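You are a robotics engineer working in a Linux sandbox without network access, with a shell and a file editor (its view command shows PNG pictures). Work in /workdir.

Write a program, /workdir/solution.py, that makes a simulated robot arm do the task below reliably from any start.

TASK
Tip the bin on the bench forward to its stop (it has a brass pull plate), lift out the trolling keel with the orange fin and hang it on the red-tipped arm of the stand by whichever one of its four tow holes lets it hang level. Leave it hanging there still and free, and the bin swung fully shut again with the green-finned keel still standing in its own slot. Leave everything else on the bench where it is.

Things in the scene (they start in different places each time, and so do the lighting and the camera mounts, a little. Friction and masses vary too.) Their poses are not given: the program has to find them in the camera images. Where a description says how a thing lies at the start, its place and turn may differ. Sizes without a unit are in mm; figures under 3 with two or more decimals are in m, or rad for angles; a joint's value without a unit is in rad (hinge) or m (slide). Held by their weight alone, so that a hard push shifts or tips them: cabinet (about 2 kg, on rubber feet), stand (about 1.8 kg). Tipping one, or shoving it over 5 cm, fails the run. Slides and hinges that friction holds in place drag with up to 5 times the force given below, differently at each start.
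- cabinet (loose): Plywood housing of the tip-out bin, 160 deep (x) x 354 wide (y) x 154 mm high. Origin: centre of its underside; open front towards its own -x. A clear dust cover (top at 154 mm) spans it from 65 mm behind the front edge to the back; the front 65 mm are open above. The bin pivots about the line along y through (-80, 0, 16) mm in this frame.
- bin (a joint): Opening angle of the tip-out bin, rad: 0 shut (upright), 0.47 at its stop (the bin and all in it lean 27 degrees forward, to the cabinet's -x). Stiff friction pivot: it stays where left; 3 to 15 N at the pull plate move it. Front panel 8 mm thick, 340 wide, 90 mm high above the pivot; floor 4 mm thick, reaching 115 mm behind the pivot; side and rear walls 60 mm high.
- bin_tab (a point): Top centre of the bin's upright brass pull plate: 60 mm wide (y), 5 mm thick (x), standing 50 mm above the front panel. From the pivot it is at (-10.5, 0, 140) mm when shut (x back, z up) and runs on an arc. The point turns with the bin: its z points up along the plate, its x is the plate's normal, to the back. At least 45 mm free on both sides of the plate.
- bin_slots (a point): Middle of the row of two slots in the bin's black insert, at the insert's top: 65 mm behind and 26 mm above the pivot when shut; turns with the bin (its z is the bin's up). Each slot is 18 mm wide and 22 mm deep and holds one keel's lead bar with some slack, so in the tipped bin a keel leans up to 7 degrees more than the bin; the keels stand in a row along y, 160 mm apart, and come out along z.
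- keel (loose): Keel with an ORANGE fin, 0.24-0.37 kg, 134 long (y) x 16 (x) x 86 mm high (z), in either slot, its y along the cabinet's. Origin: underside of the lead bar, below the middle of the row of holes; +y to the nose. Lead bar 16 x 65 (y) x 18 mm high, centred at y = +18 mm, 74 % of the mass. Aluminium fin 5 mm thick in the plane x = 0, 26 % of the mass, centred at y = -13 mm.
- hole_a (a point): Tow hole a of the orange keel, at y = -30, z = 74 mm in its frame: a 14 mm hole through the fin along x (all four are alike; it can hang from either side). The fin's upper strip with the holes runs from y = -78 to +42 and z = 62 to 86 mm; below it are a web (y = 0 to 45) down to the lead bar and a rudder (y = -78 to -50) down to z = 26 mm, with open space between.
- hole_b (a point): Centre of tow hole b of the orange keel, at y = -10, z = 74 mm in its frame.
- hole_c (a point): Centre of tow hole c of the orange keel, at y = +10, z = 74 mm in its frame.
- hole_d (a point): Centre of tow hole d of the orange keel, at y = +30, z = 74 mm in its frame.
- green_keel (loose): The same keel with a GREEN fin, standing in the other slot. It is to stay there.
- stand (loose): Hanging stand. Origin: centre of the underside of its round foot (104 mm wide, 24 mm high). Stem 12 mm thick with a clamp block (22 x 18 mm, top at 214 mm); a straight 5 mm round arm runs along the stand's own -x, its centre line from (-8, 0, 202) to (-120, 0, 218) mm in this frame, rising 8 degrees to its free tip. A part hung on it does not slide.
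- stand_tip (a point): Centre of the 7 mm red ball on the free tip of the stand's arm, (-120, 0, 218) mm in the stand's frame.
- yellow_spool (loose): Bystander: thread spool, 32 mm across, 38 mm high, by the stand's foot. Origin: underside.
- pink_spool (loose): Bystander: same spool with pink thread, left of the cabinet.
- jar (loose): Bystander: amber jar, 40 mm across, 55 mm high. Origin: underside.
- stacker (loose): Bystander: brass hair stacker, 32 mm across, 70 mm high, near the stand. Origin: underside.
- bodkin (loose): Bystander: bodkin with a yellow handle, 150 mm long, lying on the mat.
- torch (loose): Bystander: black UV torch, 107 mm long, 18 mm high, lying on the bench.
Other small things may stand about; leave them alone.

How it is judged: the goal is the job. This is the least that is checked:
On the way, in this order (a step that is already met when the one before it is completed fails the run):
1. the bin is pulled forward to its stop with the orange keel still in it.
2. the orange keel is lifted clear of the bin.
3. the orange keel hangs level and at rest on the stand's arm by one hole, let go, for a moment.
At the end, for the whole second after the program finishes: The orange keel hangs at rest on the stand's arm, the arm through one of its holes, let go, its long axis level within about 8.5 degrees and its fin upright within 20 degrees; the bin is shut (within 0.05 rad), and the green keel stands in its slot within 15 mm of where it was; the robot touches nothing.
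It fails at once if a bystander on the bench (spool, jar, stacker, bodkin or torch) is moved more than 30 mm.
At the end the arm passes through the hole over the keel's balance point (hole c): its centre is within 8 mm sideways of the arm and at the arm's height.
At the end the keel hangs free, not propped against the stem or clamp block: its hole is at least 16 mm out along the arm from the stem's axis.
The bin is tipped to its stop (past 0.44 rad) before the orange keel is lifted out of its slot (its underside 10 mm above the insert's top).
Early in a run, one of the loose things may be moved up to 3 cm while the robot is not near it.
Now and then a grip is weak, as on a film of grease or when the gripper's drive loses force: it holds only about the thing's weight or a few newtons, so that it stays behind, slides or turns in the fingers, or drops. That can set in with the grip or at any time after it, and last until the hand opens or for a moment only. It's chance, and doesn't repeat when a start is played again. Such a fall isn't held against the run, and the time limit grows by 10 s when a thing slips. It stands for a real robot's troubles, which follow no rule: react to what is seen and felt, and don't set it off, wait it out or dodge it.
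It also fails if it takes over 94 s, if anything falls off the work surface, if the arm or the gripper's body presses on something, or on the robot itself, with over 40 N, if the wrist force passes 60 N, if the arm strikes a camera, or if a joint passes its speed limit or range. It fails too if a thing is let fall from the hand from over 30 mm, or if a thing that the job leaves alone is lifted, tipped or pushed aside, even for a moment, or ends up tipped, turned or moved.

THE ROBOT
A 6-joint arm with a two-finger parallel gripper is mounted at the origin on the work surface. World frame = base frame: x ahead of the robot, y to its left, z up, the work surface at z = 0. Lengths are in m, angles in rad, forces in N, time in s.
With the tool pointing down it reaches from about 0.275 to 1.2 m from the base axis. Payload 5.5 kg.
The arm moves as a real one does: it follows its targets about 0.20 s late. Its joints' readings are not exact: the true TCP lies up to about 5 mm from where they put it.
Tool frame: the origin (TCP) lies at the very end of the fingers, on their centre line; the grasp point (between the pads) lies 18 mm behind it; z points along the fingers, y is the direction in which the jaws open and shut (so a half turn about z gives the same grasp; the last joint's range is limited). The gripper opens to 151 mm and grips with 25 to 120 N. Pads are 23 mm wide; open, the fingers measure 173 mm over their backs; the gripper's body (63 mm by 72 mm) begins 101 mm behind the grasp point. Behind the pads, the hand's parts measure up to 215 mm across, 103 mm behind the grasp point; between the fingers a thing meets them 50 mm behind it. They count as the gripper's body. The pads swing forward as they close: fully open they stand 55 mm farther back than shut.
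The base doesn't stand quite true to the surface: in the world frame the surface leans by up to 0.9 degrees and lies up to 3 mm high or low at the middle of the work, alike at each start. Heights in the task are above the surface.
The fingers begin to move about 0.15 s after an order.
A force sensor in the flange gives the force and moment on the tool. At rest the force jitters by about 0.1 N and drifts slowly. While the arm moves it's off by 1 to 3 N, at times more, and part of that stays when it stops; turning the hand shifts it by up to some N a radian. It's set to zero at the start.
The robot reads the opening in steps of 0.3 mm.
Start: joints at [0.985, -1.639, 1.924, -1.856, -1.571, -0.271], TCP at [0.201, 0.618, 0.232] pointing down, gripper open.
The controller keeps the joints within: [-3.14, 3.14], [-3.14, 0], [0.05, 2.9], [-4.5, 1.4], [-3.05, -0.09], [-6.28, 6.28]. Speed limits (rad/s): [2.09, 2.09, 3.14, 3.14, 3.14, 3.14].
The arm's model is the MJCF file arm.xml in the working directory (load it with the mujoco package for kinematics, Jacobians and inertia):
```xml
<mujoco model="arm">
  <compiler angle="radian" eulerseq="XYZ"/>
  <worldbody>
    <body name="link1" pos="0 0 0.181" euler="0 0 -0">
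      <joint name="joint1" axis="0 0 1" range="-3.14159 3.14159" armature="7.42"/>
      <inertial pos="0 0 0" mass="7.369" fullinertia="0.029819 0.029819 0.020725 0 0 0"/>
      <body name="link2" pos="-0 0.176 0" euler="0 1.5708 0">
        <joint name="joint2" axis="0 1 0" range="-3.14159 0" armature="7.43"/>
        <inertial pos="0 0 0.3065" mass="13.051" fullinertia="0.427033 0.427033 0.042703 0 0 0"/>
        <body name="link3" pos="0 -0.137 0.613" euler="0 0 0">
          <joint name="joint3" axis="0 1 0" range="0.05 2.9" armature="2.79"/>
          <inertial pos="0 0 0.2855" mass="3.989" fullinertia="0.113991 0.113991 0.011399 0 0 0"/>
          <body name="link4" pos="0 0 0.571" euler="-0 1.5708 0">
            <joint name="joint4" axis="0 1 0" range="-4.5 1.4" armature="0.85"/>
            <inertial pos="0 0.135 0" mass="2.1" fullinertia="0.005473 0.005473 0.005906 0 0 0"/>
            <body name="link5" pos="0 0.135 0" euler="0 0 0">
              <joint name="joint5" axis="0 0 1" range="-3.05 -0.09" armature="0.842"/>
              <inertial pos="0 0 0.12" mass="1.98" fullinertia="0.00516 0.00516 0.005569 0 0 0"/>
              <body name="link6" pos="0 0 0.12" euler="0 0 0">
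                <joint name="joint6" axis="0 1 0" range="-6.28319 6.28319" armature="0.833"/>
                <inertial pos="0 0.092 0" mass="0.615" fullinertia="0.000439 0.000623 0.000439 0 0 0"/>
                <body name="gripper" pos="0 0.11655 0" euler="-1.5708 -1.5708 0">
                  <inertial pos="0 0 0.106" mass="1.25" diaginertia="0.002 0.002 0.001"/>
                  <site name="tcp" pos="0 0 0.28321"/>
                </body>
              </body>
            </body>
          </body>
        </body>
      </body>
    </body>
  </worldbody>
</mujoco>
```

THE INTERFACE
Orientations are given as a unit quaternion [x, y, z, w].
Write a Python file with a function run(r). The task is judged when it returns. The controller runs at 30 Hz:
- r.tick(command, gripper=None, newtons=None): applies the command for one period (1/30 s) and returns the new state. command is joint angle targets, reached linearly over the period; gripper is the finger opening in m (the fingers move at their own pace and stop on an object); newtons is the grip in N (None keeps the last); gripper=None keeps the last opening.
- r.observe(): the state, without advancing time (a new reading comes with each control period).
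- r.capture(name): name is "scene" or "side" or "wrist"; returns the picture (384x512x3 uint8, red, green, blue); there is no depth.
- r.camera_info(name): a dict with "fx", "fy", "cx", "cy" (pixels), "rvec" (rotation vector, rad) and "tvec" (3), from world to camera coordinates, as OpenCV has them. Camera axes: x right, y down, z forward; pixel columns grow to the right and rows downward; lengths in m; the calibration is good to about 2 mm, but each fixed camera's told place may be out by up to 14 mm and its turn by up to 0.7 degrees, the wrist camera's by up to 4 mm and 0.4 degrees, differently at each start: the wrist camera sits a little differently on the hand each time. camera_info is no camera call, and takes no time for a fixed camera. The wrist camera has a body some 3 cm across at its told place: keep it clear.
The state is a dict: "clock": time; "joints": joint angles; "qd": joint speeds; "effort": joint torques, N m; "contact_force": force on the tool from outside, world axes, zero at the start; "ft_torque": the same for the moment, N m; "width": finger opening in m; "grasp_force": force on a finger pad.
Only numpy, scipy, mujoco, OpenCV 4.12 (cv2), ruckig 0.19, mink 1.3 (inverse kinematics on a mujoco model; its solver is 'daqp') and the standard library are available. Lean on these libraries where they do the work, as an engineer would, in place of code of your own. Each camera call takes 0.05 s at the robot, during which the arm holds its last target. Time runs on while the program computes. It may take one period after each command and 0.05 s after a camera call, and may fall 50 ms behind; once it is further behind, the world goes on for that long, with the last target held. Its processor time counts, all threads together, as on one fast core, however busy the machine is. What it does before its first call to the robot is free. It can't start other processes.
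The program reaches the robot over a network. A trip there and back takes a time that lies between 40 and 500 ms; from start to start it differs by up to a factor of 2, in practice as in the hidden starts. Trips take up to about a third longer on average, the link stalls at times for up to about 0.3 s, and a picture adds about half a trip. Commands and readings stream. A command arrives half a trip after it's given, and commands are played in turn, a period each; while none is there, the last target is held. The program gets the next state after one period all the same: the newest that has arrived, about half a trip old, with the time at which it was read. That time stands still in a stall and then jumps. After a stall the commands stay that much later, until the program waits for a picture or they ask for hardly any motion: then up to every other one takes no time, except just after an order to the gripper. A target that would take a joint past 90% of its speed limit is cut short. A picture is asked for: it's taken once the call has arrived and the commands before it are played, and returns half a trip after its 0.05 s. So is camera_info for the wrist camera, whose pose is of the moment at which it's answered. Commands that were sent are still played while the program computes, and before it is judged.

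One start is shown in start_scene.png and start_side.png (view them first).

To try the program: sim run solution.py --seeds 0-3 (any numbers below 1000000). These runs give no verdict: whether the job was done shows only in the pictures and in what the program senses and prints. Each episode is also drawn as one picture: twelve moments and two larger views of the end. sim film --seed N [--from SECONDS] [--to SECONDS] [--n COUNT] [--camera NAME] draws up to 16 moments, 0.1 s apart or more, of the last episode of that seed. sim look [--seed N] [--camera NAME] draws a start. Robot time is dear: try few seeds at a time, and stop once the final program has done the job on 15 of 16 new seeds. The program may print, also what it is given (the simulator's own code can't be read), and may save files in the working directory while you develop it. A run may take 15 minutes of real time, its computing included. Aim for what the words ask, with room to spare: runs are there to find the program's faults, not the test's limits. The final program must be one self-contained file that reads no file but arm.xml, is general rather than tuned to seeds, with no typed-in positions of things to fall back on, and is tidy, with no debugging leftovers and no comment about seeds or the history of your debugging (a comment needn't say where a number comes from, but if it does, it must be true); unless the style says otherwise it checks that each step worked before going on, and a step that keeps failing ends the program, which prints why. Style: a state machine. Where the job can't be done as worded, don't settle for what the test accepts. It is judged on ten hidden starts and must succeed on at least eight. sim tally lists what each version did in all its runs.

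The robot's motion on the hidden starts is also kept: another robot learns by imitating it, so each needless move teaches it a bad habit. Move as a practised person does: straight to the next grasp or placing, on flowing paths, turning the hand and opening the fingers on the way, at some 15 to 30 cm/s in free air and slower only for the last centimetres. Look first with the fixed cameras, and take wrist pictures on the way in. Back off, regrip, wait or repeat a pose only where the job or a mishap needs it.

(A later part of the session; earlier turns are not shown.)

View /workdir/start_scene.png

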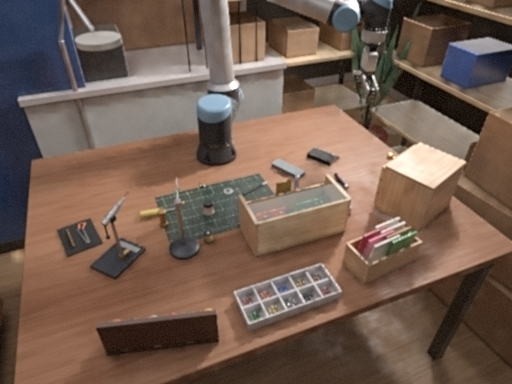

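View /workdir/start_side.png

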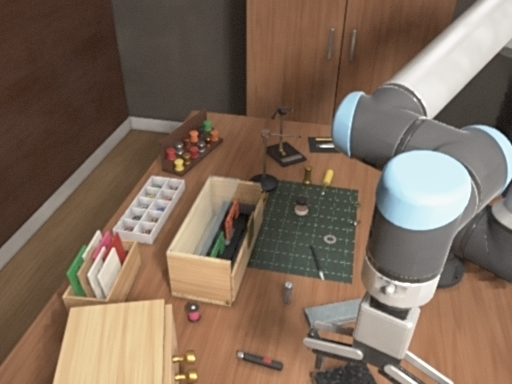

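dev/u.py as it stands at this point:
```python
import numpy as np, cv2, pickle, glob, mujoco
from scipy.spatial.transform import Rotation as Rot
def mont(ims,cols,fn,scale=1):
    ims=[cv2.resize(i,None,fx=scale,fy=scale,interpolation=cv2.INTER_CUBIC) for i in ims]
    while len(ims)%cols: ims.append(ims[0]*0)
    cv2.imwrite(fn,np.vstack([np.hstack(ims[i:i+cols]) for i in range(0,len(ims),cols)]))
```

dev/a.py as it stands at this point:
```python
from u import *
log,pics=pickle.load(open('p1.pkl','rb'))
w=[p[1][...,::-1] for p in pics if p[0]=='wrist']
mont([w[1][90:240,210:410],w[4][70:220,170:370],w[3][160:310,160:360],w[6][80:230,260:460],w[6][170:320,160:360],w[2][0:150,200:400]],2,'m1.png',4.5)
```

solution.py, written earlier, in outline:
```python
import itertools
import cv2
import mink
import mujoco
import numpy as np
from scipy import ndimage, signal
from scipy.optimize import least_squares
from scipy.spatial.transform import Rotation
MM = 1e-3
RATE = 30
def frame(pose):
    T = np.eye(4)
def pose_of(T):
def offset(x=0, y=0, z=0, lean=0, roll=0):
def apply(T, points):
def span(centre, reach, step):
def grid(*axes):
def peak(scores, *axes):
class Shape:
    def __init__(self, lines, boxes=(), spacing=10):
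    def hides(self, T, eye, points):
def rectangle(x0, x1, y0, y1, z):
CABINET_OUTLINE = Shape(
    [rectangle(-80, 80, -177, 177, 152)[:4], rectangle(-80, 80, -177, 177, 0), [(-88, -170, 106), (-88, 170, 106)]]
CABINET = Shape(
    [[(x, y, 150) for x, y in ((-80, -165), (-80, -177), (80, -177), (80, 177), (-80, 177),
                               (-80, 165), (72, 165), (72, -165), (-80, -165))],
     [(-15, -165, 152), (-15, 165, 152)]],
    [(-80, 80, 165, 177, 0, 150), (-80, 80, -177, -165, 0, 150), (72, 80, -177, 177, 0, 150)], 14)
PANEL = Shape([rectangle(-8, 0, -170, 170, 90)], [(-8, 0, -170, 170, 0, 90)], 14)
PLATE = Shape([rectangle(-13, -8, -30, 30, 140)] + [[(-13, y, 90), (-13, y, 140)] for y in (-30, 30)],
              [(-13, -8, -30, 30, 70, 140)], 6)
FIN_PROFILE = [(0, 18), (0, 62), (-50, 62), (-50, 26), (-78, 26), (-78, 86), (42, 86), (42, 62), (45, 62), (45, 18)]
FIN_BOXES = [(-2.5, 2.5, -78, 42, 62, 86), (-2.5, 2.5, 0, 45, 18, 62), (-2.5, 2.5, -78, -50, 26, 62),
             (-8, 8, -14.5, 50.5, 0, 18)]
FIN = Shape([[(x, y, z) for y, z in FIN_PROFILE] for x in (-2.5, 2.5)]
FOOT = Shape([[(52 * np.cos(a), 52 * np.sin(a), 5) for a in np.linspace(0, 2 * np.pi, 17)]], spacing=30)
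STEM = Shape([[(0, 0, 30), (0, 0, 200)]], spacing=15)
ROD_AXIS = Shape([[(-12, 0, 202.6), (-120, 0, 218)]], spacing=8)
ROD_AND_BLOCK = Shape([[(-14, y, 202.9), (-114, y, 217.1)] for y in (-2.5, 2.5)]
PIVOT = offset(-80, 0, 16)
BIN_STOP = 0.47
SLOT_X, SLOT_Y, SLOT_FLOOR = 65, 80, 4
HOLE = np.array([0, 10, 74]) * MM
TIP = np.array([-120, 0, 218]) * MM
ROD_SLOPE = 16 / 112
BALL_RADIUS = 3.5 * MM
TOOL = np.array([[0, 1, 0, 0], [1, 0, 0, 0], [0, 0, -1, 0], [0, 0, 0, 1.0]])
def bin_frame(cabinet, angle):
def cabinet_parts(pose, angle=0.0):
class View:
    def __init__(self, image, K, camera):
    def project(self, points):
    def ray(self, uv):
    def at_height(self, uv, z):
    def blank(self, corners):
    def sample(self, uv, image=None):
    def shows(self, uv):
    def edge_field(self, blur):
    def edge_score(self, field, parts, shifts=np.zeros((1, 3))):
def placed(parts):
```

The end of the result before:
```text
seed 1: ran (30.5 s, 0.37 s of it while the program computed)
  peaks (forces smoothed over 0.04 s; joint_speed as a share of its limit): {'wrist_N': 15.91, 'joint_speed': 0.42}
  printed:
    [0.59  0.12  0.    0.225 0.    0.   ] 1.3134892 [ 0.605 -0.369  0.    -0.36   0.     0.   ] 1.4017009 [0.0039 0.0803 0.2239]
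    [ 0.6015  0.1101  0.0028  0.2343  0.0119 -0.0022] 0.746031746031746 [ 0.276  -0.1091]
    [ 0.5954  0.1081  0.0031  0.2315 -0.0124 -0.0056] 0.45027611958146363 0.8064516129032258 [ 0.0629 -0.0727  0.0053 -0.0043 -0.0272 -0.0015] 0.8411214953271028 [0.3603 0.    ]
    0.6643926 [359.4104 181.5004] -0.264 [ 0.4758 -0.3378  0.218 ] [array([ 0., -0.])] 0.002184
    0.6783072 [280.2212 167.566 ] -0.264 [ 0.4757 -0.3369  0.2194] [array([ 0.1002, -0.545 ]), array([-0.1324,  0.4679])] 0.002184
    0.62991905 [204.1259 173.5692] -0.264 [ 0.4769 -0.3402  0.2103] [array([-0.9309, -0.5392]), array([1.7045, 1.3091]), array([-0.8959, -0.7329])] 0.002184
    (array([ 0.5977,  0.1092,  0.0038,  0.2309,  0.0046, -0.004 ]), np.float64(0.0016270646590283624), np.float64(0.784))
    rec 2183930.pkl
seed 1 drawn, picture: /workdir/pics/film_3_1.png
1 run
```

View /workdir/pics/film_3_1.png

```bash
cd /workdir; cat > dev/rp.py <<'E'
import sys;sys.path.insert(0,'/workdir')
import os;os.chdir('/workdir')
from u import *
from solution import *
np.set_printoptions(precision=4,suppress=True,linewidth=200)
def load(n=None):
    fn=sorted(glob.glob('dev/rec/*.pkl'),key=os.path.getmtime)[n] if isinstance(n,int) else f'dev/rec/{n}.pkl'
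    log=pickle.load(open(fn,'rb'))
    info={e[1]:e[2] for e in log if e[0]=='info'}
    class R:
        st=log[0][1];im=None
        def observe(s): return s.st
        def tick(s,*a): return s.st
        def capture(s,n): return s.im
        def camera_info(s,n): return info[n]
    r=R();b=Robot(r);W=[];F=[];first=True
    for i,e in enumerate(log):
        if e[0]=='cap':
            r.im=e[2]
            if e[1]!='wrist': F.append(b.fixed_view(e[1]))
            elif first: b.calibrate();first=False
            else:
                r.st=next(x[-1] for x in log[i:] if x[0] in('obs','tick'));v=b.wrist_view();v.hand=b.hand();v.st=r.st;W.append(v)
    return log,W,F,b
def draw(v,parts,s=2):
    im=cv2.resize(v.image[...,::-1].astype(np.uint8),None,fx=s,fy=s,interpolation=cv2.INTER_CUBIC)
    if parts:
      p,t=placed(parts);uv=v.project(p);seen=unhidden(parts,p,v.eye)&v.shows(uv)
      for u in uv[seen]: cv2.circle(im,tuple(np.int32(((u+.5)*s-.5)*16)),16,(255,0,0),-1,cv2.LINE_AA,4)
    return im
def trace(log,b,t0=0,t1=999,step=3):
    k=0
    for e in log:
        if e[0]=='tick':
            s=e[3];k+=1
            if t0<=s['clock']<=t1 and k%step==0:
                b.state=s;p=pose_of(b.hand());b.state={'joints':e[1]};c=pose_of(b.hand())
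                print('%.2f'%s['clock'],np.round(c[:3]*1000,1),np.round(p[:3]*1000,1),np.round(s['contact_force'],1),np.round(s['ft_torque'],2),'%.1f %.1f'%(s['width']*1000,s['grasp_force']))
        elif e[0]=='cap' and t0<=s['clock']<=t1 if k else False: print('cap',e[1])
E
cat > dev/a.py <<'E'
from rp import *
log,W,F,b=load(-1)
mont([draw(v,None,1.6)[:500,130:730] for v in W],3,'dev/m1.png')
trace(log,b,4.5,28)
E
python dev/a.py
```

View /workdir/dev/m1.png

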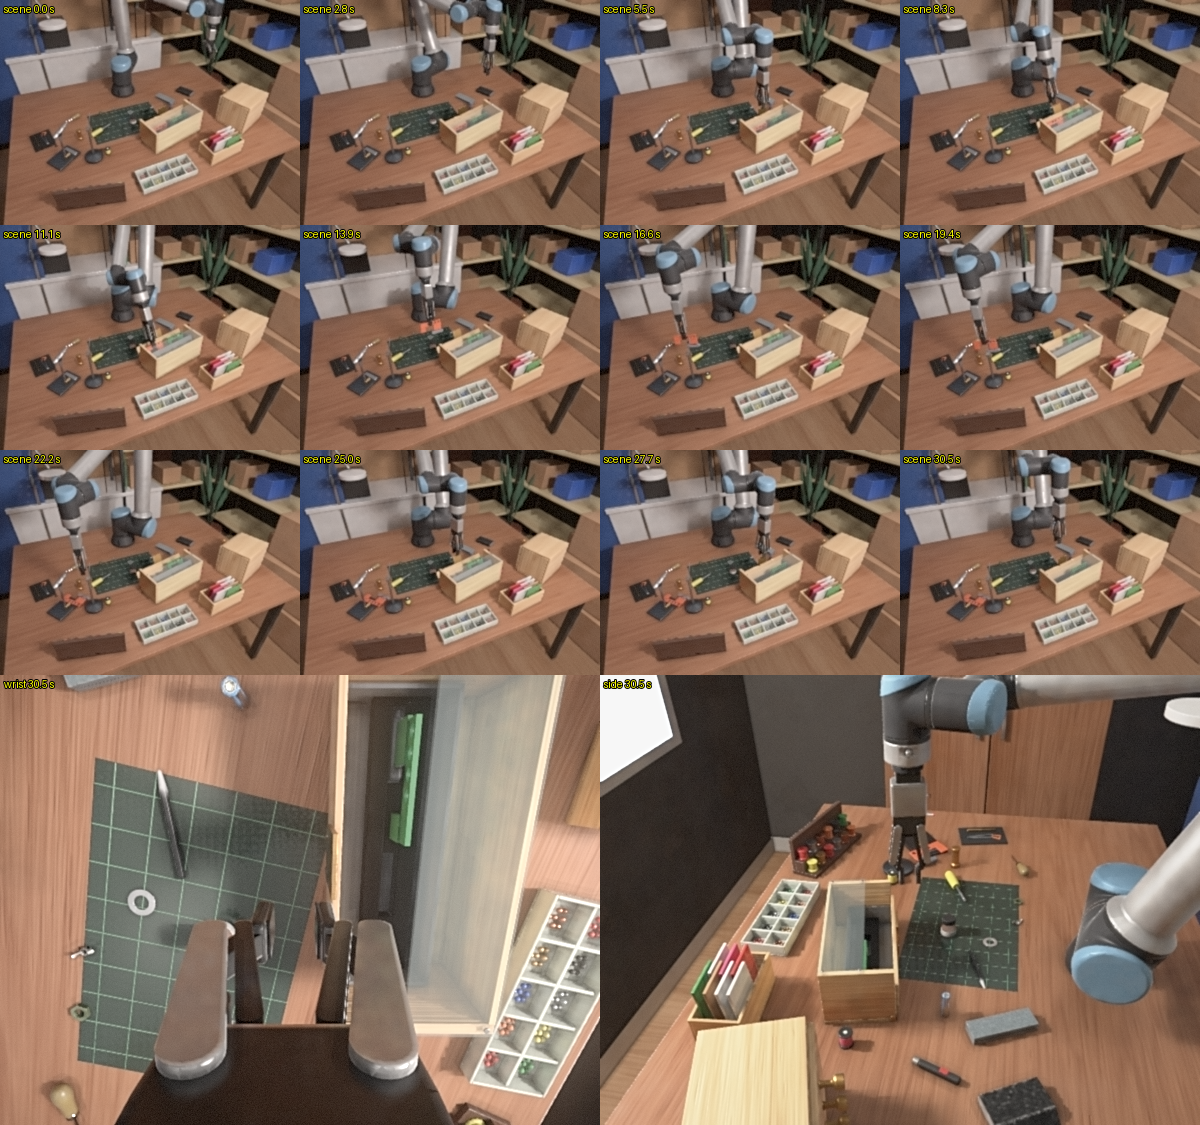

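```text
4.53 [470.6  82.4 244.7] [470.4  82.4 245. ] [ 1.8  2.6 -0.2] [-0.01 -0.01 -0.04] 25.9 0.0
4.62 [473.   82.8 240.3] [470.4  82.4 245. ] [ 1.5  2.4 -0.2] [-0.   -0.01 -0.03] 25.9 0.0
4.72 [480.4  83.9 226.9] [470.4  82.4 245. ] [ 1.3  2.6 -0.3] [-0.   -0.   -0.02] 25.9 0.0
4.81 [492.   85.8 205.9] [470.6  82.4 244.8] [1.2 2.5 0.2] [ 0.    0.01 -0.03] 25.9 0.0
4.92 [502.6  87.4 184.5] [472.5  82.7 241.9] [0.6 2.2 0.7] [-0.02  0.11 -0.01] 25.9 0.0
5.03 [508.1  88.3 167.3] [477.3  83.3 233.6] [0.6 1.5 1.7] [-0.02  0.12 -0.03] 25.9 0.0
5.12 [509.   88.3 154.4] [485.7  84.6 218.7] [1.9 1.4 1.5] [ 0.    0.06 -0.02] 25.9 0.0
5.22 [507.7  88.  145. ] [495.4  86.  199.9] [2.3 3.5 0.3] [ 0.02 -0.06 -0.03] 25.9 0.0
5.33 [505.   87.3 140.1] [502.8  87.2 181.4] [1.  1.9 0.3] [ 0.03 -0.1  -0.04] 25.9 0.0
5.42 [500.5  86.3 138.4] [506.6  87.8 165.9] [ 2.1  1.9 -1.6] [ 0.01 -0.06 -0.02] 25.9 0.0
5.53 [494.6  84.9 137.4] [507.4  88.  153.8] [2.8 2.1 0.2] [ 0.03 -0.03 -0.03] 25.9 0.0
5.62 [488.1  83.3 135.9] [506.1  87.6 145.8] [ 1.6  2.8 -0.4] [ 0.   -0.05 -0.03] 25.9 0.0
5.72 [481.5  81.7 134.1] [502.9  86.9 141.2] [ 2.1  2.6 -0.5] [ 0.02 -0.05 -0.04] 25.9 0.0
5.83 [475.1  80.2 131.9] [499.7  85.9 139.8] [11.9  8.8  6.8] [ 2.58 -3.89  0.03] 25.9 5.5
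5.92 [468.8  78.7 129.3] [494.6  84.6 138.8] [10.6  9.6  9.2] [ 2.65 -3.82  0.04] 25.9 5.6
6.03 [462.7  77.2 126.4] [488.4  83.  137.4] [11.3  8.3 11.3] [ 2.53 -3.95  0.08] 25.9 5.8
6.12 [457.5  76.  123.6] [482.1  81.4 135.5] [10.5  8.5 12.3] [ 2.32 -3.72  0.12] 25.9 5.7
6.22 [454.   75.1 121.6] [475.6  79.8 133.2] [ 9.3  8.5 13.6] [ 2.12 -3.49  0.15] 25.9 5.6
6.33 [451.9  74.6 120.3] [469.4  78.2 130.7] [ 7.9  6.5 12.9] [ 1.88 -3.21  0.14] 25.9 5.6
6.42 [450.4  74.2 119.2] [464.1  76.9 128.1] [ 7.3  6.2 14. ] [ 1.53 -2.8   0.13] 25.9 5.2
6.53 [449.2  74.  118.5] [459.1  75.7 125.5] [ 7.1  4.9 14.4] [ 1.47 -2.75  0.12] 25.9 5.4
6.62 [448.7  73.9 118.2] [456.   75.  123.7] [ 6.3  5.5 14.6] [ 1.36 -2.46  0.14] 25.9 5.1
6.72 [448.7  73.8 118.1] [453.8  74.4 122.2] [ 5.4  4.1 15.4] [ 1.2  -2.41  0.1 ] 25.9 5.2
6.83 [448.7  73.8 118.1] [452.2  74.  121.2] [ 5.1  4.9 14.7] [ 1.17 -2.31  0.1 ] 25.9 5.1
6.91 [448.7  73.8 118.1] [451.3  73.8 120.6] [ 5.3  4.5 13.6] [ 1.08 -2.27  0.09] 25.9 4.9
7.03 [448.7  73.8 118.1] [450.7  73.7 120.2] [ 5.2  4.7 14.9] [ 1.13 -2.26  0.11] 25.9 5.1
7.12 [448.7  73.8 118.1] [450.5  73.6 120. ] [ 5.7  4.8 14.8] [ 1.15 -2.29  0.11] 25.9 5.1
7.22 [448.7  73.8 118.1] [450.5  73.6 120. ] [ 5.8  5.  14.4] [ 1.13 -2.33  0.11] 25.9 5.1
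7.33 [448.7  73.8 118.2] [450.4  73.6 120. ] [ 5.9  4.5 14.2] [ 1.14 -2.33  0.11] 25.9 5.1
7.42 [448.8  73.9 118.9] [450.4  73.6 120. ] [ 5.5  4.4 14.1] [ 1.13 -2.34  0.1 ] 25.9 5.1
7.53 [448.8  73.9 121.9] [450.5  73.6 120. ] [ 5.6  4.7 14. ] [ 1.14 -2.33  0.09] 25.9 5.1
7.62 [447.7  73.6 128.7] [450.4  73.7 120. ] [ 6.1  4.7 13.5] [ 1.08 -2.37  0.1 ] 25.9 5.1
7.72 [445.2  72.9 138.7] [450.3  73.7 120.3] [8.7 3.7 7.6] [ 0.71 -2.81 -0.02] 25.9 4.8
7.83 [443.6  69.5 149.1] [449.6  73.8 121.3] [ 8.8  3.7 -2. ] [ 0.14 -2.12 -0.11] 25.9 3.0
7.92 [447.2  58.1 157. ] [448.4  73.8 125.1] [ 2.4  1.9 -0. ] [-0.02  0.08 -0.02] 25.9 0.6
8.03 [456.4  38.1 161.9] [446.5  73.2 132.3] [0.6 3.7 0.4] [-0.09  0.63  0.01] 25.9 0.0
8.12 [468.1  14.3 165.5] [445.2  71.  141.6] [1.7 3.1 0.8] [0.02 0.66 0.01] 25.9 0.0
8.22 [479.9  -9.7 169. ] [446.5  63.9 150.4] [0.  4.1 0.9] [0.09 0.72 0.04] 25.9 0.0
8.32 [491.1 -32.5 172.4] [452.1  50.1 157.1] [-0.7  4.2  1.2] [0.04 0.8  0.04] 25.9 0.0
8.43 [499.2 -49.1 174.8] [461.1  31.  161.8] [0.7 2.6 1.7] [-0.1   0.9   0.02] 25.9 0.0
8.53 [502.6 -56.  175.8] [471.9   9.  165.6] [-0.5  2.2  0.5] [-0.21  1.03  0.01] 25.9 0.0
8.62 [503.1 -57.  176. ] [483.  -13.5 169. ] [0.7 2.8 0.9] [-0.36  1.16 -0.04] 25.9 0.0
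8.72 [503.1 -57.  176. ] [492.3 -33.2 172. ] [0.1 0.4 0.7] [-0.51  1.26 -0.09] 25.9 0.0
8.81 [503.1 -57.  176. ] [497.6 -44.7 173.8] [0.5 0.1 1.3] [-0.54  1.35 -0.1 ] 25.9 0.0
cap wrist
9.29 [503.2 -56.9 175.9] [503.1 -56.9 176. ] [-0.7  2.4  1.5] [-0.32  1.44  0.01] 25.9 0.0
9.39 [504.6 -54.9 174.9] [503.1 -56.9 176. ] [-0.5  2.   1.4] [-0.31  1.44  0.02] 25.9 0.0
9.49 [510.9 -46.  170.7] [503.1 -57.  176. ] [-0.5  2.2  1.5] [-0.33  1.44  0.  ] 25.9 0.0
9.59 [522.6 -29.4 162.6] [503.2 -56.9 175.9] [-0.7  1.7  1.7] [-0.36  1.45 -0.  ] 25.9 0.0
9.69 [535.8 -11.2 153.1] [504.3 -55.5 175.2] [-0.4  1.1  2.1] [-0.43  1.51 -0.05] 25.9 0.0
9.79 [545.6   0.7 144.4] [508.3 -50.1 172.6] [-1.4 -0.4  3.2] [-0.48  1.53 -0.05] 25.9 0.0
9.89 [551.3   5.1 136.8] [516.1 -39.4 167.2] [-0.8  0.1  2.2] [-0.43  1.47 -0.04] 25.9 0.0
9.99 [555.1   6.2 129.7] [526.9 -24.7 159.7] [-0.3  2.1  0.7] [-0.28  1.33  0.02] 25.9 0.0
10.09 [558.8   7.  122.6] [537.3 -10.9 151.2] [1.6 2.7 1.4] [-0.13  1.23  0.07] 25.9 0.0
10.19 [562.5   7.8 115.6] [545.4  -1.6 143.1] [0.5 3.7 2.7] [-0.14  1.22  0.04] 25.9 0.0
10.29 [565.8   8.6 109.3] [551.1   3.1 135.5] [1.5 1.3 1.9] [-0.2   1.27  0.04] 25.9 0.0
10.38 [567.9   9.1 105.3] [555.2   5.3 128.8] [0.4 1.7 1.7] [-0.25  1.28  0.02] 25.9 0.0
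10.49 [568.6   9.2 103.9] [559.5   6.8 121.1] [0.5 1.5 1.2] [-0.25  1.29  0.01] 25.9 0.0
10.59 [568.6   9.2 103.8] [563.1   7.8 114.4] [0.5 1.8 0.9] [-0.28  1.28  0.01] 25.9 0.0
10.69 [568.6   9.2 103.8] [565.8   8.5 109.2] [-0.2  1.2  1.1] [-0.28  1.3   0.02] 25.9 0.0
10.79 [568.6   9.2 103.8] [567.4   9.  106. ] [-0.1  2.2  1.4] [-0.27  1.3   0.  ] 25.9 0.0
10.89 [568.6   9.2 103.8] [568.1   9.1 104.6] [-0.   2.1  1.3] [-0.29  1.3  -0.01] 25.9 0.0
10.99 [568.6   9.2 103.8] [568.5   9.2 104.2] [0.4 1.5 2. ] [-0.23  0.77 -0.03] 11.7 1.0
11.09 [568.6   9.2 103.8] [569.4   9.3 104.9] [8.5 5.6 2.5] [ 1.36 -2.39  0.15] 2.2 55.2
11.19 [568.6   9.2 103.8] [569.6   9.3 104.9] [7.5 5.6 3.6] [ 1.21 -2.23  0.11] 2.2 55.4
11.29 [568.6   9.2 103.8] [569.6   9.3 104.9] [7.7 5.2 3.9] [ 1.23 -2.18  0.12] 2.2 55.4
11.39 [568.6   9.2 103.8] [569.6   9.3 104.9] [7.5 5.4 3.8] [ 1.23 -2.16  0.12] 2.2 55.4
11.49 [568.6   9.2 103.8] [569.6   9.3 104.9] [7.2 5.3 3.7] [ 1.25 -2.16  0.13] 2.2 55.5
11.59 [568.6   9.2 103.8] [569.6   9.3 104.9] [7.1 5.  3.9] [ 1.24 -2.16  0.12] 2.2 55.5
11.68 [568.6   9.2 103.8] [569.6   9.3 104.9] [7.3 5.1 3.7] [ 1.25 -2.15  0.13] 2.2 55.5
cap wrist
12.11 [568.5   9.2 104.2] [569.6   9.3 104.9] [7.  5.  3.9] [ 1.24 -2.16  0.13] 2.2 55.5
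12.21 [567.5   9.  106.3] [569.6   9.3 104.9] [7.  5.6 3.9] [ 1.24 -2.15  0.14] 2.2 55.5
12.31 [565.2   8.5 111.4] [569.6   9.3 104.9] [7.5 5.6 3.5] [ 1.25 -2.21  0.11] 2.2 55.4
12.41 [562.    7.7 118.7] [569.3   9.3 105. ] [ 9.8  5.2 -0.8] [ 0.99 -2.36 -0.01] 2.2 55.3
12.51 [557.4   6.7 128.8] [568.3   9.2 105.8] [ 7.5  4.5 -2.6] [ 0.41 -1.16 -0.15] 2.2 55.0
12.61 [551.    5.3 143.2] [566.8   8.9 108.9] [ 8.2  4.2 -3.1] [ 0.19 -1.31 -0.25] 2.2 55.0
12.71 [543.3   3.5 160.7] [564.2   8.3 114.4] [ 7.   2.9 -2. ] [ 0.09 -0.93 -0.27] 2.2 55.0
12.81 [535.9   1.  179. ] [560.5   7.4 122.4] [ 6.3  3.7 -3.6] [ 0.02 -0.54 -0.22] 2.2 55.1
12.91 [529.6  -2.6 197.7] [554.9   6.2 133.4] [ 1.9  2.2 -2.4] [-0.38  1.6  -0.  ] 2.2 55.8
13.01 [524.   -7.  216.5] [548.5   4.5 148.1] [-0.4  0.3 -1.7] [-0.61  1.92 -0.02] 2.2 55.4
13.11 [518.3 -13.2 233.7] [541.5   2.3 164.8] [-1.   3.7 -1.8] [-0.51  2.    0.02] 2.2 55.4
13.21 [511.2 -25.7 244.6] [534.9  -0.6 182.5] [-0.   2.3 -1.1] [-0.47  1.85  0.02] 2.2 55.4
13.31 [502.3 -46.1 247.5] [528.9  -4.4 200.8] [ 1.4  3.5 -2.8] [-0.39  1.53  0.01] 2.2 55.4
13.41 [492.5 -70.7 246.3] [523.2  -9.5 218.6] [ 0.8  2.  -2.8] [-0.19  1.06  0.03] 2.2 55.5
13.51 [482.6 -95.8 244.6] [516.9 -18.7 233.2] [ 1.6  3.6 -1.1] [0.04 0.67 0.04] 2.2 55.6
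13.61 [ 472.7 -120.8  242.9] [509.2 -33.9 241.6] [ 2.3  2.2 -1.7] [0.06 0.52 0.04] 2.2 55.6
13.71 [ 462.7 -145.9  241.2] [500.2 -54.4 244.6] [ 0.9  2.6 -3.1] [-0.04  0.53  0.  ] 2.2 55.6
13.81 [ 452.8 -170.9  239.6] [490.6 -77.7 244.5] [ 2.4  0.6 -3.4] [-0.09  0.47 -0.01] 2.2 55.6
13.91 [ 442.9 -196.   237.9] [ 480.8 -102.2  243.5] [ 1.9  1.2 -3.1] [-0.1   0.46 -0.02] 2.2 55.6
14.00 [ 432.9 -221.   236.2] [ 471.8 -124.9  242.1] [ 0.9  0.8 -3. ] [-0.11  0.39 -0.02] 2.2 55.6
14.10 [ 423.  -246.1  234.5] [ 461.9 -149.8  240.6] [ 0.8  1.8 -2.3] [-0.09  0.36  0.  ] 2.2 55.7
14.21 [ 413.1 -271.1  232.8] [ 451.1 -176.9  238.8] [ 0.4  0.4 -1.2] [-0.09  0.33 -0.  ] 2.2 55.7
14.29 [ 403.7 -294.8  231.2] [ 442.9 -197.7  237.5] [ 0.6  1.9 -1.8] [-0.07  0.27 -0.02] 2.2 55.7
14.41 [ 397.  -311.6  230.1] [ 431.3 -226.9  235.5] [ 0.3  2.  -2.7] [-0.07  0.2  -0.01] 2.2 55.7
14.51 [ 394.3 -318.5  229.6] [ 421.4 -251.8  233.9] [-0.1  2.2 -4.8] [-0.09  0.18 -0.03] 2.2 55.7
14.61 [ 393.9 -319.5  229.6] [ 411.8 -275.9  232.3] [ 0.7  0.3 -3.1] [-0.27  0.19  0.  ] 2.2 55.7
14.71 [ 393.9 -319.5  229.6] [ 403.6 -296.1  230.9] [-0.4 -0.7 -3.3] [-0.47  0.2  -0.01] 2.2 55.7
14.81 [ 393.9 -319.5  229.6] [ 398.2 -309.2  230. ] [-0.2 -1.5 -4.1] [-0.46  0.17 -0.01] 2.2 55.7
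cap wrist
15.22 [ 393.9 -319.5  229.6] [ 393.8 -319.1  229.2] [-0.3  0.1 -3.6] [-0.13  0.03 -0.01] 2.2 55.7
15.32 [ 394.8 -320.1  229.1] [ 393.8 -319.2  229.3] [ 0.1 -0.1 -3.5] [-0.14  0.04  0.01] 2.2 55.7
15.43 [ 398.8 -323.   227.3] [ 393.8 -319.2  229.2] [ 0.2 -0.2 -3.4] [-0.14  0.04  0.  ] 2.2 55.7
15.52 [ 406.2 -328.4  223.9] [ 393.8 -319.3  229.3] [ 0.1  0.1 -3.5] [-0.11  0.07  0.01] 2.2 55.7
15.62 [ 415.1 -334.9  219.7] [ 394.5 -319.8  229. ] [-0.8  0.2 -3.6] [-0.06  0.16  0.  ] 2.2 55.7
15.72 [ 424.2 -341.5  215.5] [ 397.1 -321.6  227.8] [-0.9  0.6 -3.6] [-0.03  0.2   0.01] 2.2 55.7
15.82 [ 433.3 -348.   211.3] [ 402.3 -325.5  225.4] [-0.7  0.9 -3.9] [-0.06  0.15  0.01] 2.2 55.7
15.93 [ 441.6 -354.1  207.4] [ 409.7 -330.9  222. ] [ 0.   0.6 -3.1] [-0.09  0.1   0.01] 2.2 55.7
16.02 [ 447.1 -358.1  204.9] [ 418.1 -337.   218.1] [-0.8  0.5 -3.2] [-0.11  0.08 -0.  ] 2.2 55.7
16.12 [ 449.  -359.5  203.9] [ 426.9 -343.5  214. ] [-0.7 -0.4 -4.3] [-0.14  0.03  0.  ] 2.2 55.7
16.23 [ 449.2 -359.6  203.9] [ 435.3 -349.5  210. ] [-0.5  0.5 -3.6] [-0.2  -0.03  0.  ] 2.2 55.8
16.32 [ 449.2 -359.6  203.9] [ 441.4 -353.9  207.1] [ 1.3  0.6 -3.3] [-0.22 -0.08  0.  ] 2.2 55.8
16.43 [ 449.2 -359.6  203.9] [ 446.  -357.2  204.9] [ 0.9 -0.4 -3.5] [-0.2  -0.07 -0.  ] 2.2 55.8
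cap wrist
cap scene
cap side
17.52 [ 449.2 -359.6  203.9] [ 449.1 -359.4  203.5] [ 0.2  0.3 -3. ] [-0.12  0.04  0.  ] 2.2 55.8
17.62 [ 449.5 -359.7  203.8] [ 449.  -359.4  203.5] [-0.1  0.6 -3.3] [-0.14  0.03  0.  ] 2.2 55.8
17.73 [ 450.5 -359.9  203.7] [ 449.1 -359.4  203.5] [-0.2  0.6 -3.2] [-0.12  0.05 -0.  ] 2.2 55.8
17.82 [ 452.5 -360.4  203.6] [ 449.1 -359.4  203.5] [-0.1  0.5 -3.4] [-0.12  0.05  0.01] 2.2 55.8
17.93 [ 454.9 -360.9  203.3] [ 449.3 -359.5  203.5] [-0.2  0.5 -3.2] [-0.11  0.07 -0.01] 2.2 55.8
18.02 [ 457.3 -361.5  203.1] [ 449.9 -359.6  203.5] [-0.1  0.6 -3.4] [-0.12  0.07  0.02] 2.2 55.8
18.12 [ 459.7 -362.1  202.9] [ 451.3 -359.9  203.3] [ 0.   0.2 -3.1] [-0.13  0.07  0.  ] 2.2 55.8
18.23 [ 462.2 -362.6  202.7] [ 453.2 -360.4  203.2] [-0.2  0.1 -2.9] [-0.13  0.04  0.01] 2.2 55.8
18.32 [ 464.6 -363.2  202.5] [ 455.4 -360.9  202.9] [ 0.3  0.4 -3.2] [-0.14  0.05 -0.01] 2.2 55.8
18.43 [ 467.  -363.7  202.3] [ 457.8 -361.4  202.8] [-0.2  0.4 -3. ] [-0.14  0.02  0.  ] 2.2 55.8
18.52 [ 469.5 -364.3  202. ] [ 460.2 -362.   202.6] [-0.3  0.6 -2.8] [-0.13  0.04 -0.  ] 2.2 55.8
18.62 [ 472.1 -364.9  201.8] [ 462.5 -362.5  202.3] [-2.9  0.5 -2.6] [0.16 1.11 0.08] 2.2 56.0
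18.73 [ 475.1 -365.7  201.4] [ 464.6 -363.   202. ] [-3.8  0.7 -2.8] [0.26 1.58 0.13] 2.2 56.1
18.82 [ 478.7 -366.7  200.9] [ 467.1 -363.5  201.6] [-2.8  0.9 -3.9] [0.13 1.28 0.13] 2.2 56.0
18.93 [ 482.5 -367.7  200.3] [ 469.6 -364.1  201.4] [-2.1  0.9 -5.1] [0.03 0.92 0.07] 2.2 55.8
19.02 [ 486.4 -368.7  199.8] [ 472.5 -364.7  201. ] [-1.5  0.5 -6.5] [-0.14  0.56  0.04] 2.2 55.7
19.12 [ 490.2 -369.8  199.2] [ 475.7 -365.6  200.5] [-1.9 -0.1 -7.5] [-0.05  0.57  0.03] 2.2 55.6
19.23 [ 494.  -370.8  198.6] [ 479.3 -366.5  200. ] [-1.   0.3 -6.8] [-0.11  0.58  0.05] 2.2 55.6
19.32 [ 497.7 -371.8  198.1] [ 483.  -367.5  199.4] [-1.1  0.1 -7.1] [-0.13  0.58  0.03] 2.2 55.6
19.43 [ 500.6 -372.6  197.7] [ 486.8 -368.5  198.8] [-0.7  0.5 -6.9] [-0.11  0.59  0.04] 2.2 55.6
19.52 [ 501.9 -373.   197.5] [ 490.6 -369.5  198.3] [-1.4 -0.  -7.3] [-0.11  0.58  0.05] 2.2 55.6
19.62 [ 502.2 -373.   197.4] [ 494.3 -370.6  197.7] [-1.7  0.4 -7.1] [-0.12  0.59  0.05] 2.2 55.6
19.73 [ 502.2 -373.   197.4] [ 497.5 -371.4  197.2] [-1.6  0.6 -7.4] [-0.13  0.58  0.06] 2.2 55.6
19.82 [ 502.2 -373.   197.4] [ 499.8 -372.   196.9] [-0.7  0.2 -7.3] [-0.14  0.58  0.04] 2.2 55.6
19.93 [ 502.2 -373.   197.4] [ 501.  -372.3  196.7] [-1.2  0.4 -8. ] [-0.13  0.6   0.06] 2.2 55.6
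cap wrist
20.39 [ 502.2 -373.1  197.2] [ 501.7 -372.5  196.6] [-1.3  0.5 -7. ] [-0.11  0.64  0.05] 2.2 55.6
20.49 [ 502.3 -373.4  196.1] [ 501.7 -372.5  196.6] [-1.4  0.7 -7.2] [-0.12  0.65  0.06] 2.2 55.6
20.58 [ 502.6 -374.1  193.4] [ 501.7 -372.5  196.6] [-1.8  0.5 -7.3] [-0.1   0.63  0.05] 2.2 55.6
20.69 [ 502.9 -375.   189.8] [ 501.7 -372.6  196.5] [-1.5  0.3 -7.3] [-0.1   0.62  0.06] 2.2 55.6
20.79 [ 503.2 -375.8  186.7] [ 501.8 -372.8  195.7] [-1.5  1.  -6.6] [-0.05  0.62  0.05] 2.2 55.6
20.89 [ 503.4 -376.2  185.1] [ 502.  -373.3  193.9] [-1.7  0.1 -7.4] [-0.02  0.58  0.05] 2.2 55.6
20.98 [ 503.4 -376.3  184.8] [ 502.4 -374.   191.5] [ 0.6  0.5 -3. ] [-0.07 -0.05  0.  ] 2.2 55.9
21.09 [ 503.4 -376.3  184.8] [ 502.8 -375.   188.5] [ 0.3 -0.1 -3.5] [-0.14  0.02 -0.01] 2.2 55.9
21.19 [ 503.4 -376.3  184.8] [ 503.  -375.6  186.3] [ 0.4  0.4 -3.8] [-0.14  0.04 -0.01] 2.2 55.9
21.29 [ 503.4 -376.3  184.8] [ 503.1 -375.9  185.1] [ 0.7  0.5 -3.3] [-0.13  0.02 -0.01] 2.2 55.9
21.39 [ 503.4 -376.3  184.8] [ 503.2 -376.   184.7] [0.3 0.2 0.1] [-0.03 -0.06  0.  ] 7.4 0.0
21.49 [ 503.4 -376.3  184.8] [ 503.4 -376.3  184.8] [0.1 0.5 0.2] [-0.01  0.01  0.01] 23.2 0.0
21.58 [ 503.4 -376.3  184.8] [ 503.4 -376.3  184.8] [0.4 0.4 0.1] [-0.02  0.01 -0.01] 25.9 0.0
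21.69 [ 503.4 -376.3  184.8] [ 503.4 -376.3  184.8] [0.2 0.9 0.5] [-0.02  0.01  0.  ] 25.9 0.0
21.79 [ 503.4 -376.3  184.8] [ 503.4 -376.3  184.8] [0.4 0.8 0.2] [-0.01  0.01 -0.  ] 25.9 0.0
cap wrist
22.20 [ 503.4 -376.3  184.9] [ 503.4 -376.3  184.7] [0.3 0.3 0.7] [-0.    0.01 -0.01] 25.9 0.0
22.31 [ 503.4 -376.3  187.2] [ 503.4 -376.3  184.7] [0.3 0.4 0.1] [-0.02  0.   -0.  ] 25.9 0.0
22.41 [ 503.4 -376.3  194. ] [ 503.4 -376.3  184.8] [0.2 0.6 0.2] [-0.01  0.01 -0.01] 25.9 0.0
22.51 [ 503.4 -376.3  204.8] [ 503.4 -376.3  184.9] [0.2 0.3 0.1] [-0.01  0.01  0.  ] 25.9 0.0
22.61 [ 503.4 -376.   216.6] [ 503.3 -376.2  186.1] [0.6 0.5 0. ] [-0.02  0.01  0.02] 25.9 0.0
22.71 [ 502.9 -371.3  226.3] [ 503.3 -376.2  190.2] [ 0.1 -0.3 -0.9] [-0.02  0.01  0.01] 25.9 0.0
22.81 [ 501.6 -356.5  231. ] [ 503.3 -376.2  198.1] [ 0.6  0.5 -0.4] [-0.02  0.01  0.  ] 25.9 0.0
22.91 [ 499.4 -332.6  231.3] [ 503.4 -376.   208.3] [ 1.1  0.1 -0.1] [-0.08  0.02  0.  ] 25.9 0.0
23.01 [ 496.9 -305.8  230.2] [ 503.2 -373.4  218.4] [ 1.1 -0.8  1.2] [-0.24 -0.01 -0.  ] 25.9 0.0
23.10 [ 494.4 -278.9  229.1] [ 502.6 -365.4  225.3] [-0.5 -0.8 -1.1] [-0.29 -0.03 -0.  ] 25.9 0.0
23.21 [ 491.9 -252.1  227.9] [ 501.  -347.   229.3] [ 1.9 -0.9  0.5] [-0.19 -0.   -0.01] 25.9 0.0
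23.31 [ 489.4 -225.2  226.8] [ 499.  -324.1  230.3] [ 0.6 -0.3  1.1] [-0.1   0.01 -0.02] 25.9 0.0
23.41 [ 486.9 -198.4  225.6] [ 496.8 -298.7  229.8] [-0.1  0.5  1.4] [-0.03  0.01 -0.01] 25.9 0.0
23.51 [ 484.5 -171.5  224.5] [ 494.4 -272.3  229. ] [ 2.  -0.5 -0.9] [-0.03 -0.01 -0.02] 25.9 0.0
23.60 [ 482.  -144.6  223.3] [ 492.2 -247.8  228. ] [ 0.7 -0.2  1. ] [-0.01 -0.01 -0.02] 25.9 0.0
23.71 [ 479.5 -117.8  222.2] [ 489.6 -218.8  226.8] [ 1.   0.1 -0.6] [-0.   -0.01 -0.  ] 25.9 0.0
23.81 [477.  -90.9 221. ] [ 487.1 -191.9  225.6] [ 1.2 -1.2 -0.1] [ 0.   -0.02 -0.01] 25.9 0.0
23.90 [474.5 -64.1 219.9] [ 484.9 -167.3  224.5] [0.6 0.6 1.4] [ 0.   -0.02 -0.02] 25.9 0.0
24.01 [472.1 -37.2 218.7] [ 482.2 -138.2  223.3] [1.8 3.1 0. ] [ 0.01 -0.01 -0.02] 25.9 0.0
24.11 [469.6 -10.4 217.5] [ 479.8 -111.3  222.1] [1.2 1.4 0.3] [-0.   -0.03 -0.03] 25.9 0.0
24.21 [467.   15.6 214.7] [477.3 -84.5 220.8] [1.  0.6 1.5] [ 0.   -0.03 -0.03] 25.9 0.0
24.31 [464.   38.  205.6] [474.8 -57.6 219.7] [ 3.5 -0.   0.8] [ 0.02 -0.03 -0.01] 25.9 0.0
24.41 [460.5  55.6 188.5] [472.4 -30.9 218.5] [ 2.1  2.  -0.5] [ 0.03 -0.04 -0.04] 25.9 0.0
24.51 [457.5  68.2 169. ] [469.9  -4.6 216.3] [ 3.7  1.6 -0.1] [ 0.09 -0.03 -0.02] 25.9 0.0
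24.61 [456.2  74.6 152.9] [467.1  19.5 210.5] [2.2 3.  1. ] [ 0.15 -0.06 -0.02] 25.9 0.0
24.71 [456.4  76.1 140.2] [464.   40.  198.6] [2.1 4.4 0.4] [ 0.17 -0.03 -0.02] 25.9 0.0
24.81 [458.3  76.5 131.2] [460.7  56.1 182.4] [ 3.   3.8 -0.3] [ 0.2  -0.01 -0.03] 25.9 0.0
24.91 [462.4  77.5 127.8] [458.3  66.9 165.7] [ 1.6  2.9 -1.2] [ 0.19  0.   -0.03] 25.9 0.0
25.01 [468.1  78.8 129.2] [457.2  72.5 151.1] [ 2.6  1.9 -0.5] [ 0.14 -0.   -0.01] 25.9 0.0
25.10 [474.2  80.3 132.1] [457.7  74.9 140.5] [2.6 2.2 0.2] [ 0.07 -0.02 -0.04] 25.9 0.0
25.21 [480.5  81.8 134.8] [460.1  76.6 132.6] [ 1.3  2.2 -0.2] [ 0.05  0.03 -0.03] 25.9 0.0
25.30 [486.9  83.3 137.2] [463.7  77.6 130.3] [-12.3  -0.8  13.9] [-1.22  5.59 -0.06] 25.9 6.9
25.41 [493.4  84.9 139.2] [469.4  79.  131.1] [-7.3 -0.4  9.4] [-0.93  3.68 -0.04] 25.9 4.7
25.51 [500.   86.4 140.9] [475.5  80.4 133.2] [-5.4  0.6  6.6] [-0.87  2.98 -0.03] 25.9 3.9
25.61 [506.3  87.9 142.3] [481.8  81.9 135.5] [-4.3  0.4  6.6] [-0.81  2.47 -0.05] 25.9 3.3
25.71 [511.3  89.1 143.1] [488.3  83.5 137.7] [-2.8 -0.5  5.1] [-0.83  2.06 -0.04] 25.9 2.8
25.81 [514.4  89.9 143.6] [494.8  85.  139.6] [-3.4  0.5  4.6] [-0.84  1.77 -0.02] 25.9 2.5
25.91 [516.5  90.3 143.8] [501.2  86.5 141.2] [-1.7  0.3  3.7] [-0.86  1.49 -0.01] 25.9 2.2
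26.01 [518.2  90.8 144. ] [506.9  87.8 142.4] [-1.5 -0.1  3.6] [-0.93  1.24 -0.02] 25.9 1.9
26.11 [519.4  91.  144.1] [511.2  88.8 143.1] [-0.8 -0.6  3.2] [-1.08  1.13 -0.01] 25.9 1.8
26.21 [519.7  91.1 144.1] [514.2  89.6 143.6] [-0.3  0.2  2.4] [-0.94  1.08 -0.01] 25.9 1.7
26.31 [519.8  91.1 144.1] [516.5  90.1 143.8] [-0.5 -0.4  2.1] [-0.95  1.02 -0.01] 25.9 1.6
26.41 [519.8  91.1 144.1] [518.1  90.5 144. ] [-1.2 -0.6  2.2] [-1.01  0.99 -0.02] 25.9 1.6
26.51 [519.8  91.1 144.1] [519.   90.7 144.1] [-1.2 -0.4  2.2] [-1.06  0.98 -0.02] 25.9 1.6
26.61 [519.8  91.1 144.1] [519.4  90.8 144.1] [-1.1 -0.7  1.9] [-1.1   0.96 -0.01] 25.9 1.6
26.71 [519.8  91.1 144.1] [519.6  90.8 144.1] [-1.2 -0.9  2.3] [-1.11  0.97 -0.  ] 25.9 1.6
26.81 [519.8  91.1 144.1] [519.6  90.9 144.1] [-0.6 -1.   2.5] [-1.11  0.95 -0.02] 25.9 1.6
26.90 [519.6  91.1 144.3] [519.7  90.9 144.2] [-0.7 -0.6  2.6] [-1.14  0.95 -0.01] 25.9 1.6
27.01 [518.9  90.9 145.2] [519.7  90.9 144.2] [-0.9 -0.7  2.4] [-1.15  0.97  0.  ] 25.9 1.5
27.11 [517.2  90.5 148.1] [519.7  90.9 144.2] [-0.9 -1.1  2.2] [-1.15  0.95 -0.  ] 25.9 1.5
27.21 [515.5  90.2 154.6] [519.6  90.8 144.2] [ 0.7  0.2 -0.5] [-0.57  0.35 -0.01] 25.9 0.7
27.31 [514.2  89.8 165.1] [519.1  91.  144.7] [ 1.8  1.9 -0.4] [ 0.02 -0.07 -0.03] 25.9 0.0
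27.41 [511.   88.4 179.6] [518.   90.7 146.5] [ 1.8  2.5 -0.4] [ 0.03 -0.04 -0.05] 25.9 0.0
27.51 [503.5  84.6 198.7] [516.5  90.4 150.9] [ 2.1  1.9 -0.1] [ 0.01 -0.01 -0.02] 25.9 0.0
27.61 [493.   79.2 220.8] [515.1  90.1 158.6] [ 2.5  3.  -0.1] [ 0.04 -0.07 -0.05] 25.9 0.0
27.71 [484.   74.5 238.9] [512.7  89.1 170.1] [ 2.4  2.6 -0.5] [ 0.09 -0.14 -0.02] 25.9 0.0
27.80 [479.6  72.3 247.8] [508.3  86.8 184.5] [ 1.1  1.4 -1.1] [ 0.08 -0.15 -0.05] 25.9 0.0
27.91 [478.7  71.8 249.7] [500.1  82.4 205.2] [ 1.4  1.8 -0.4] [ 0.04 -0.06 -0.02] 25.9 0.0
```

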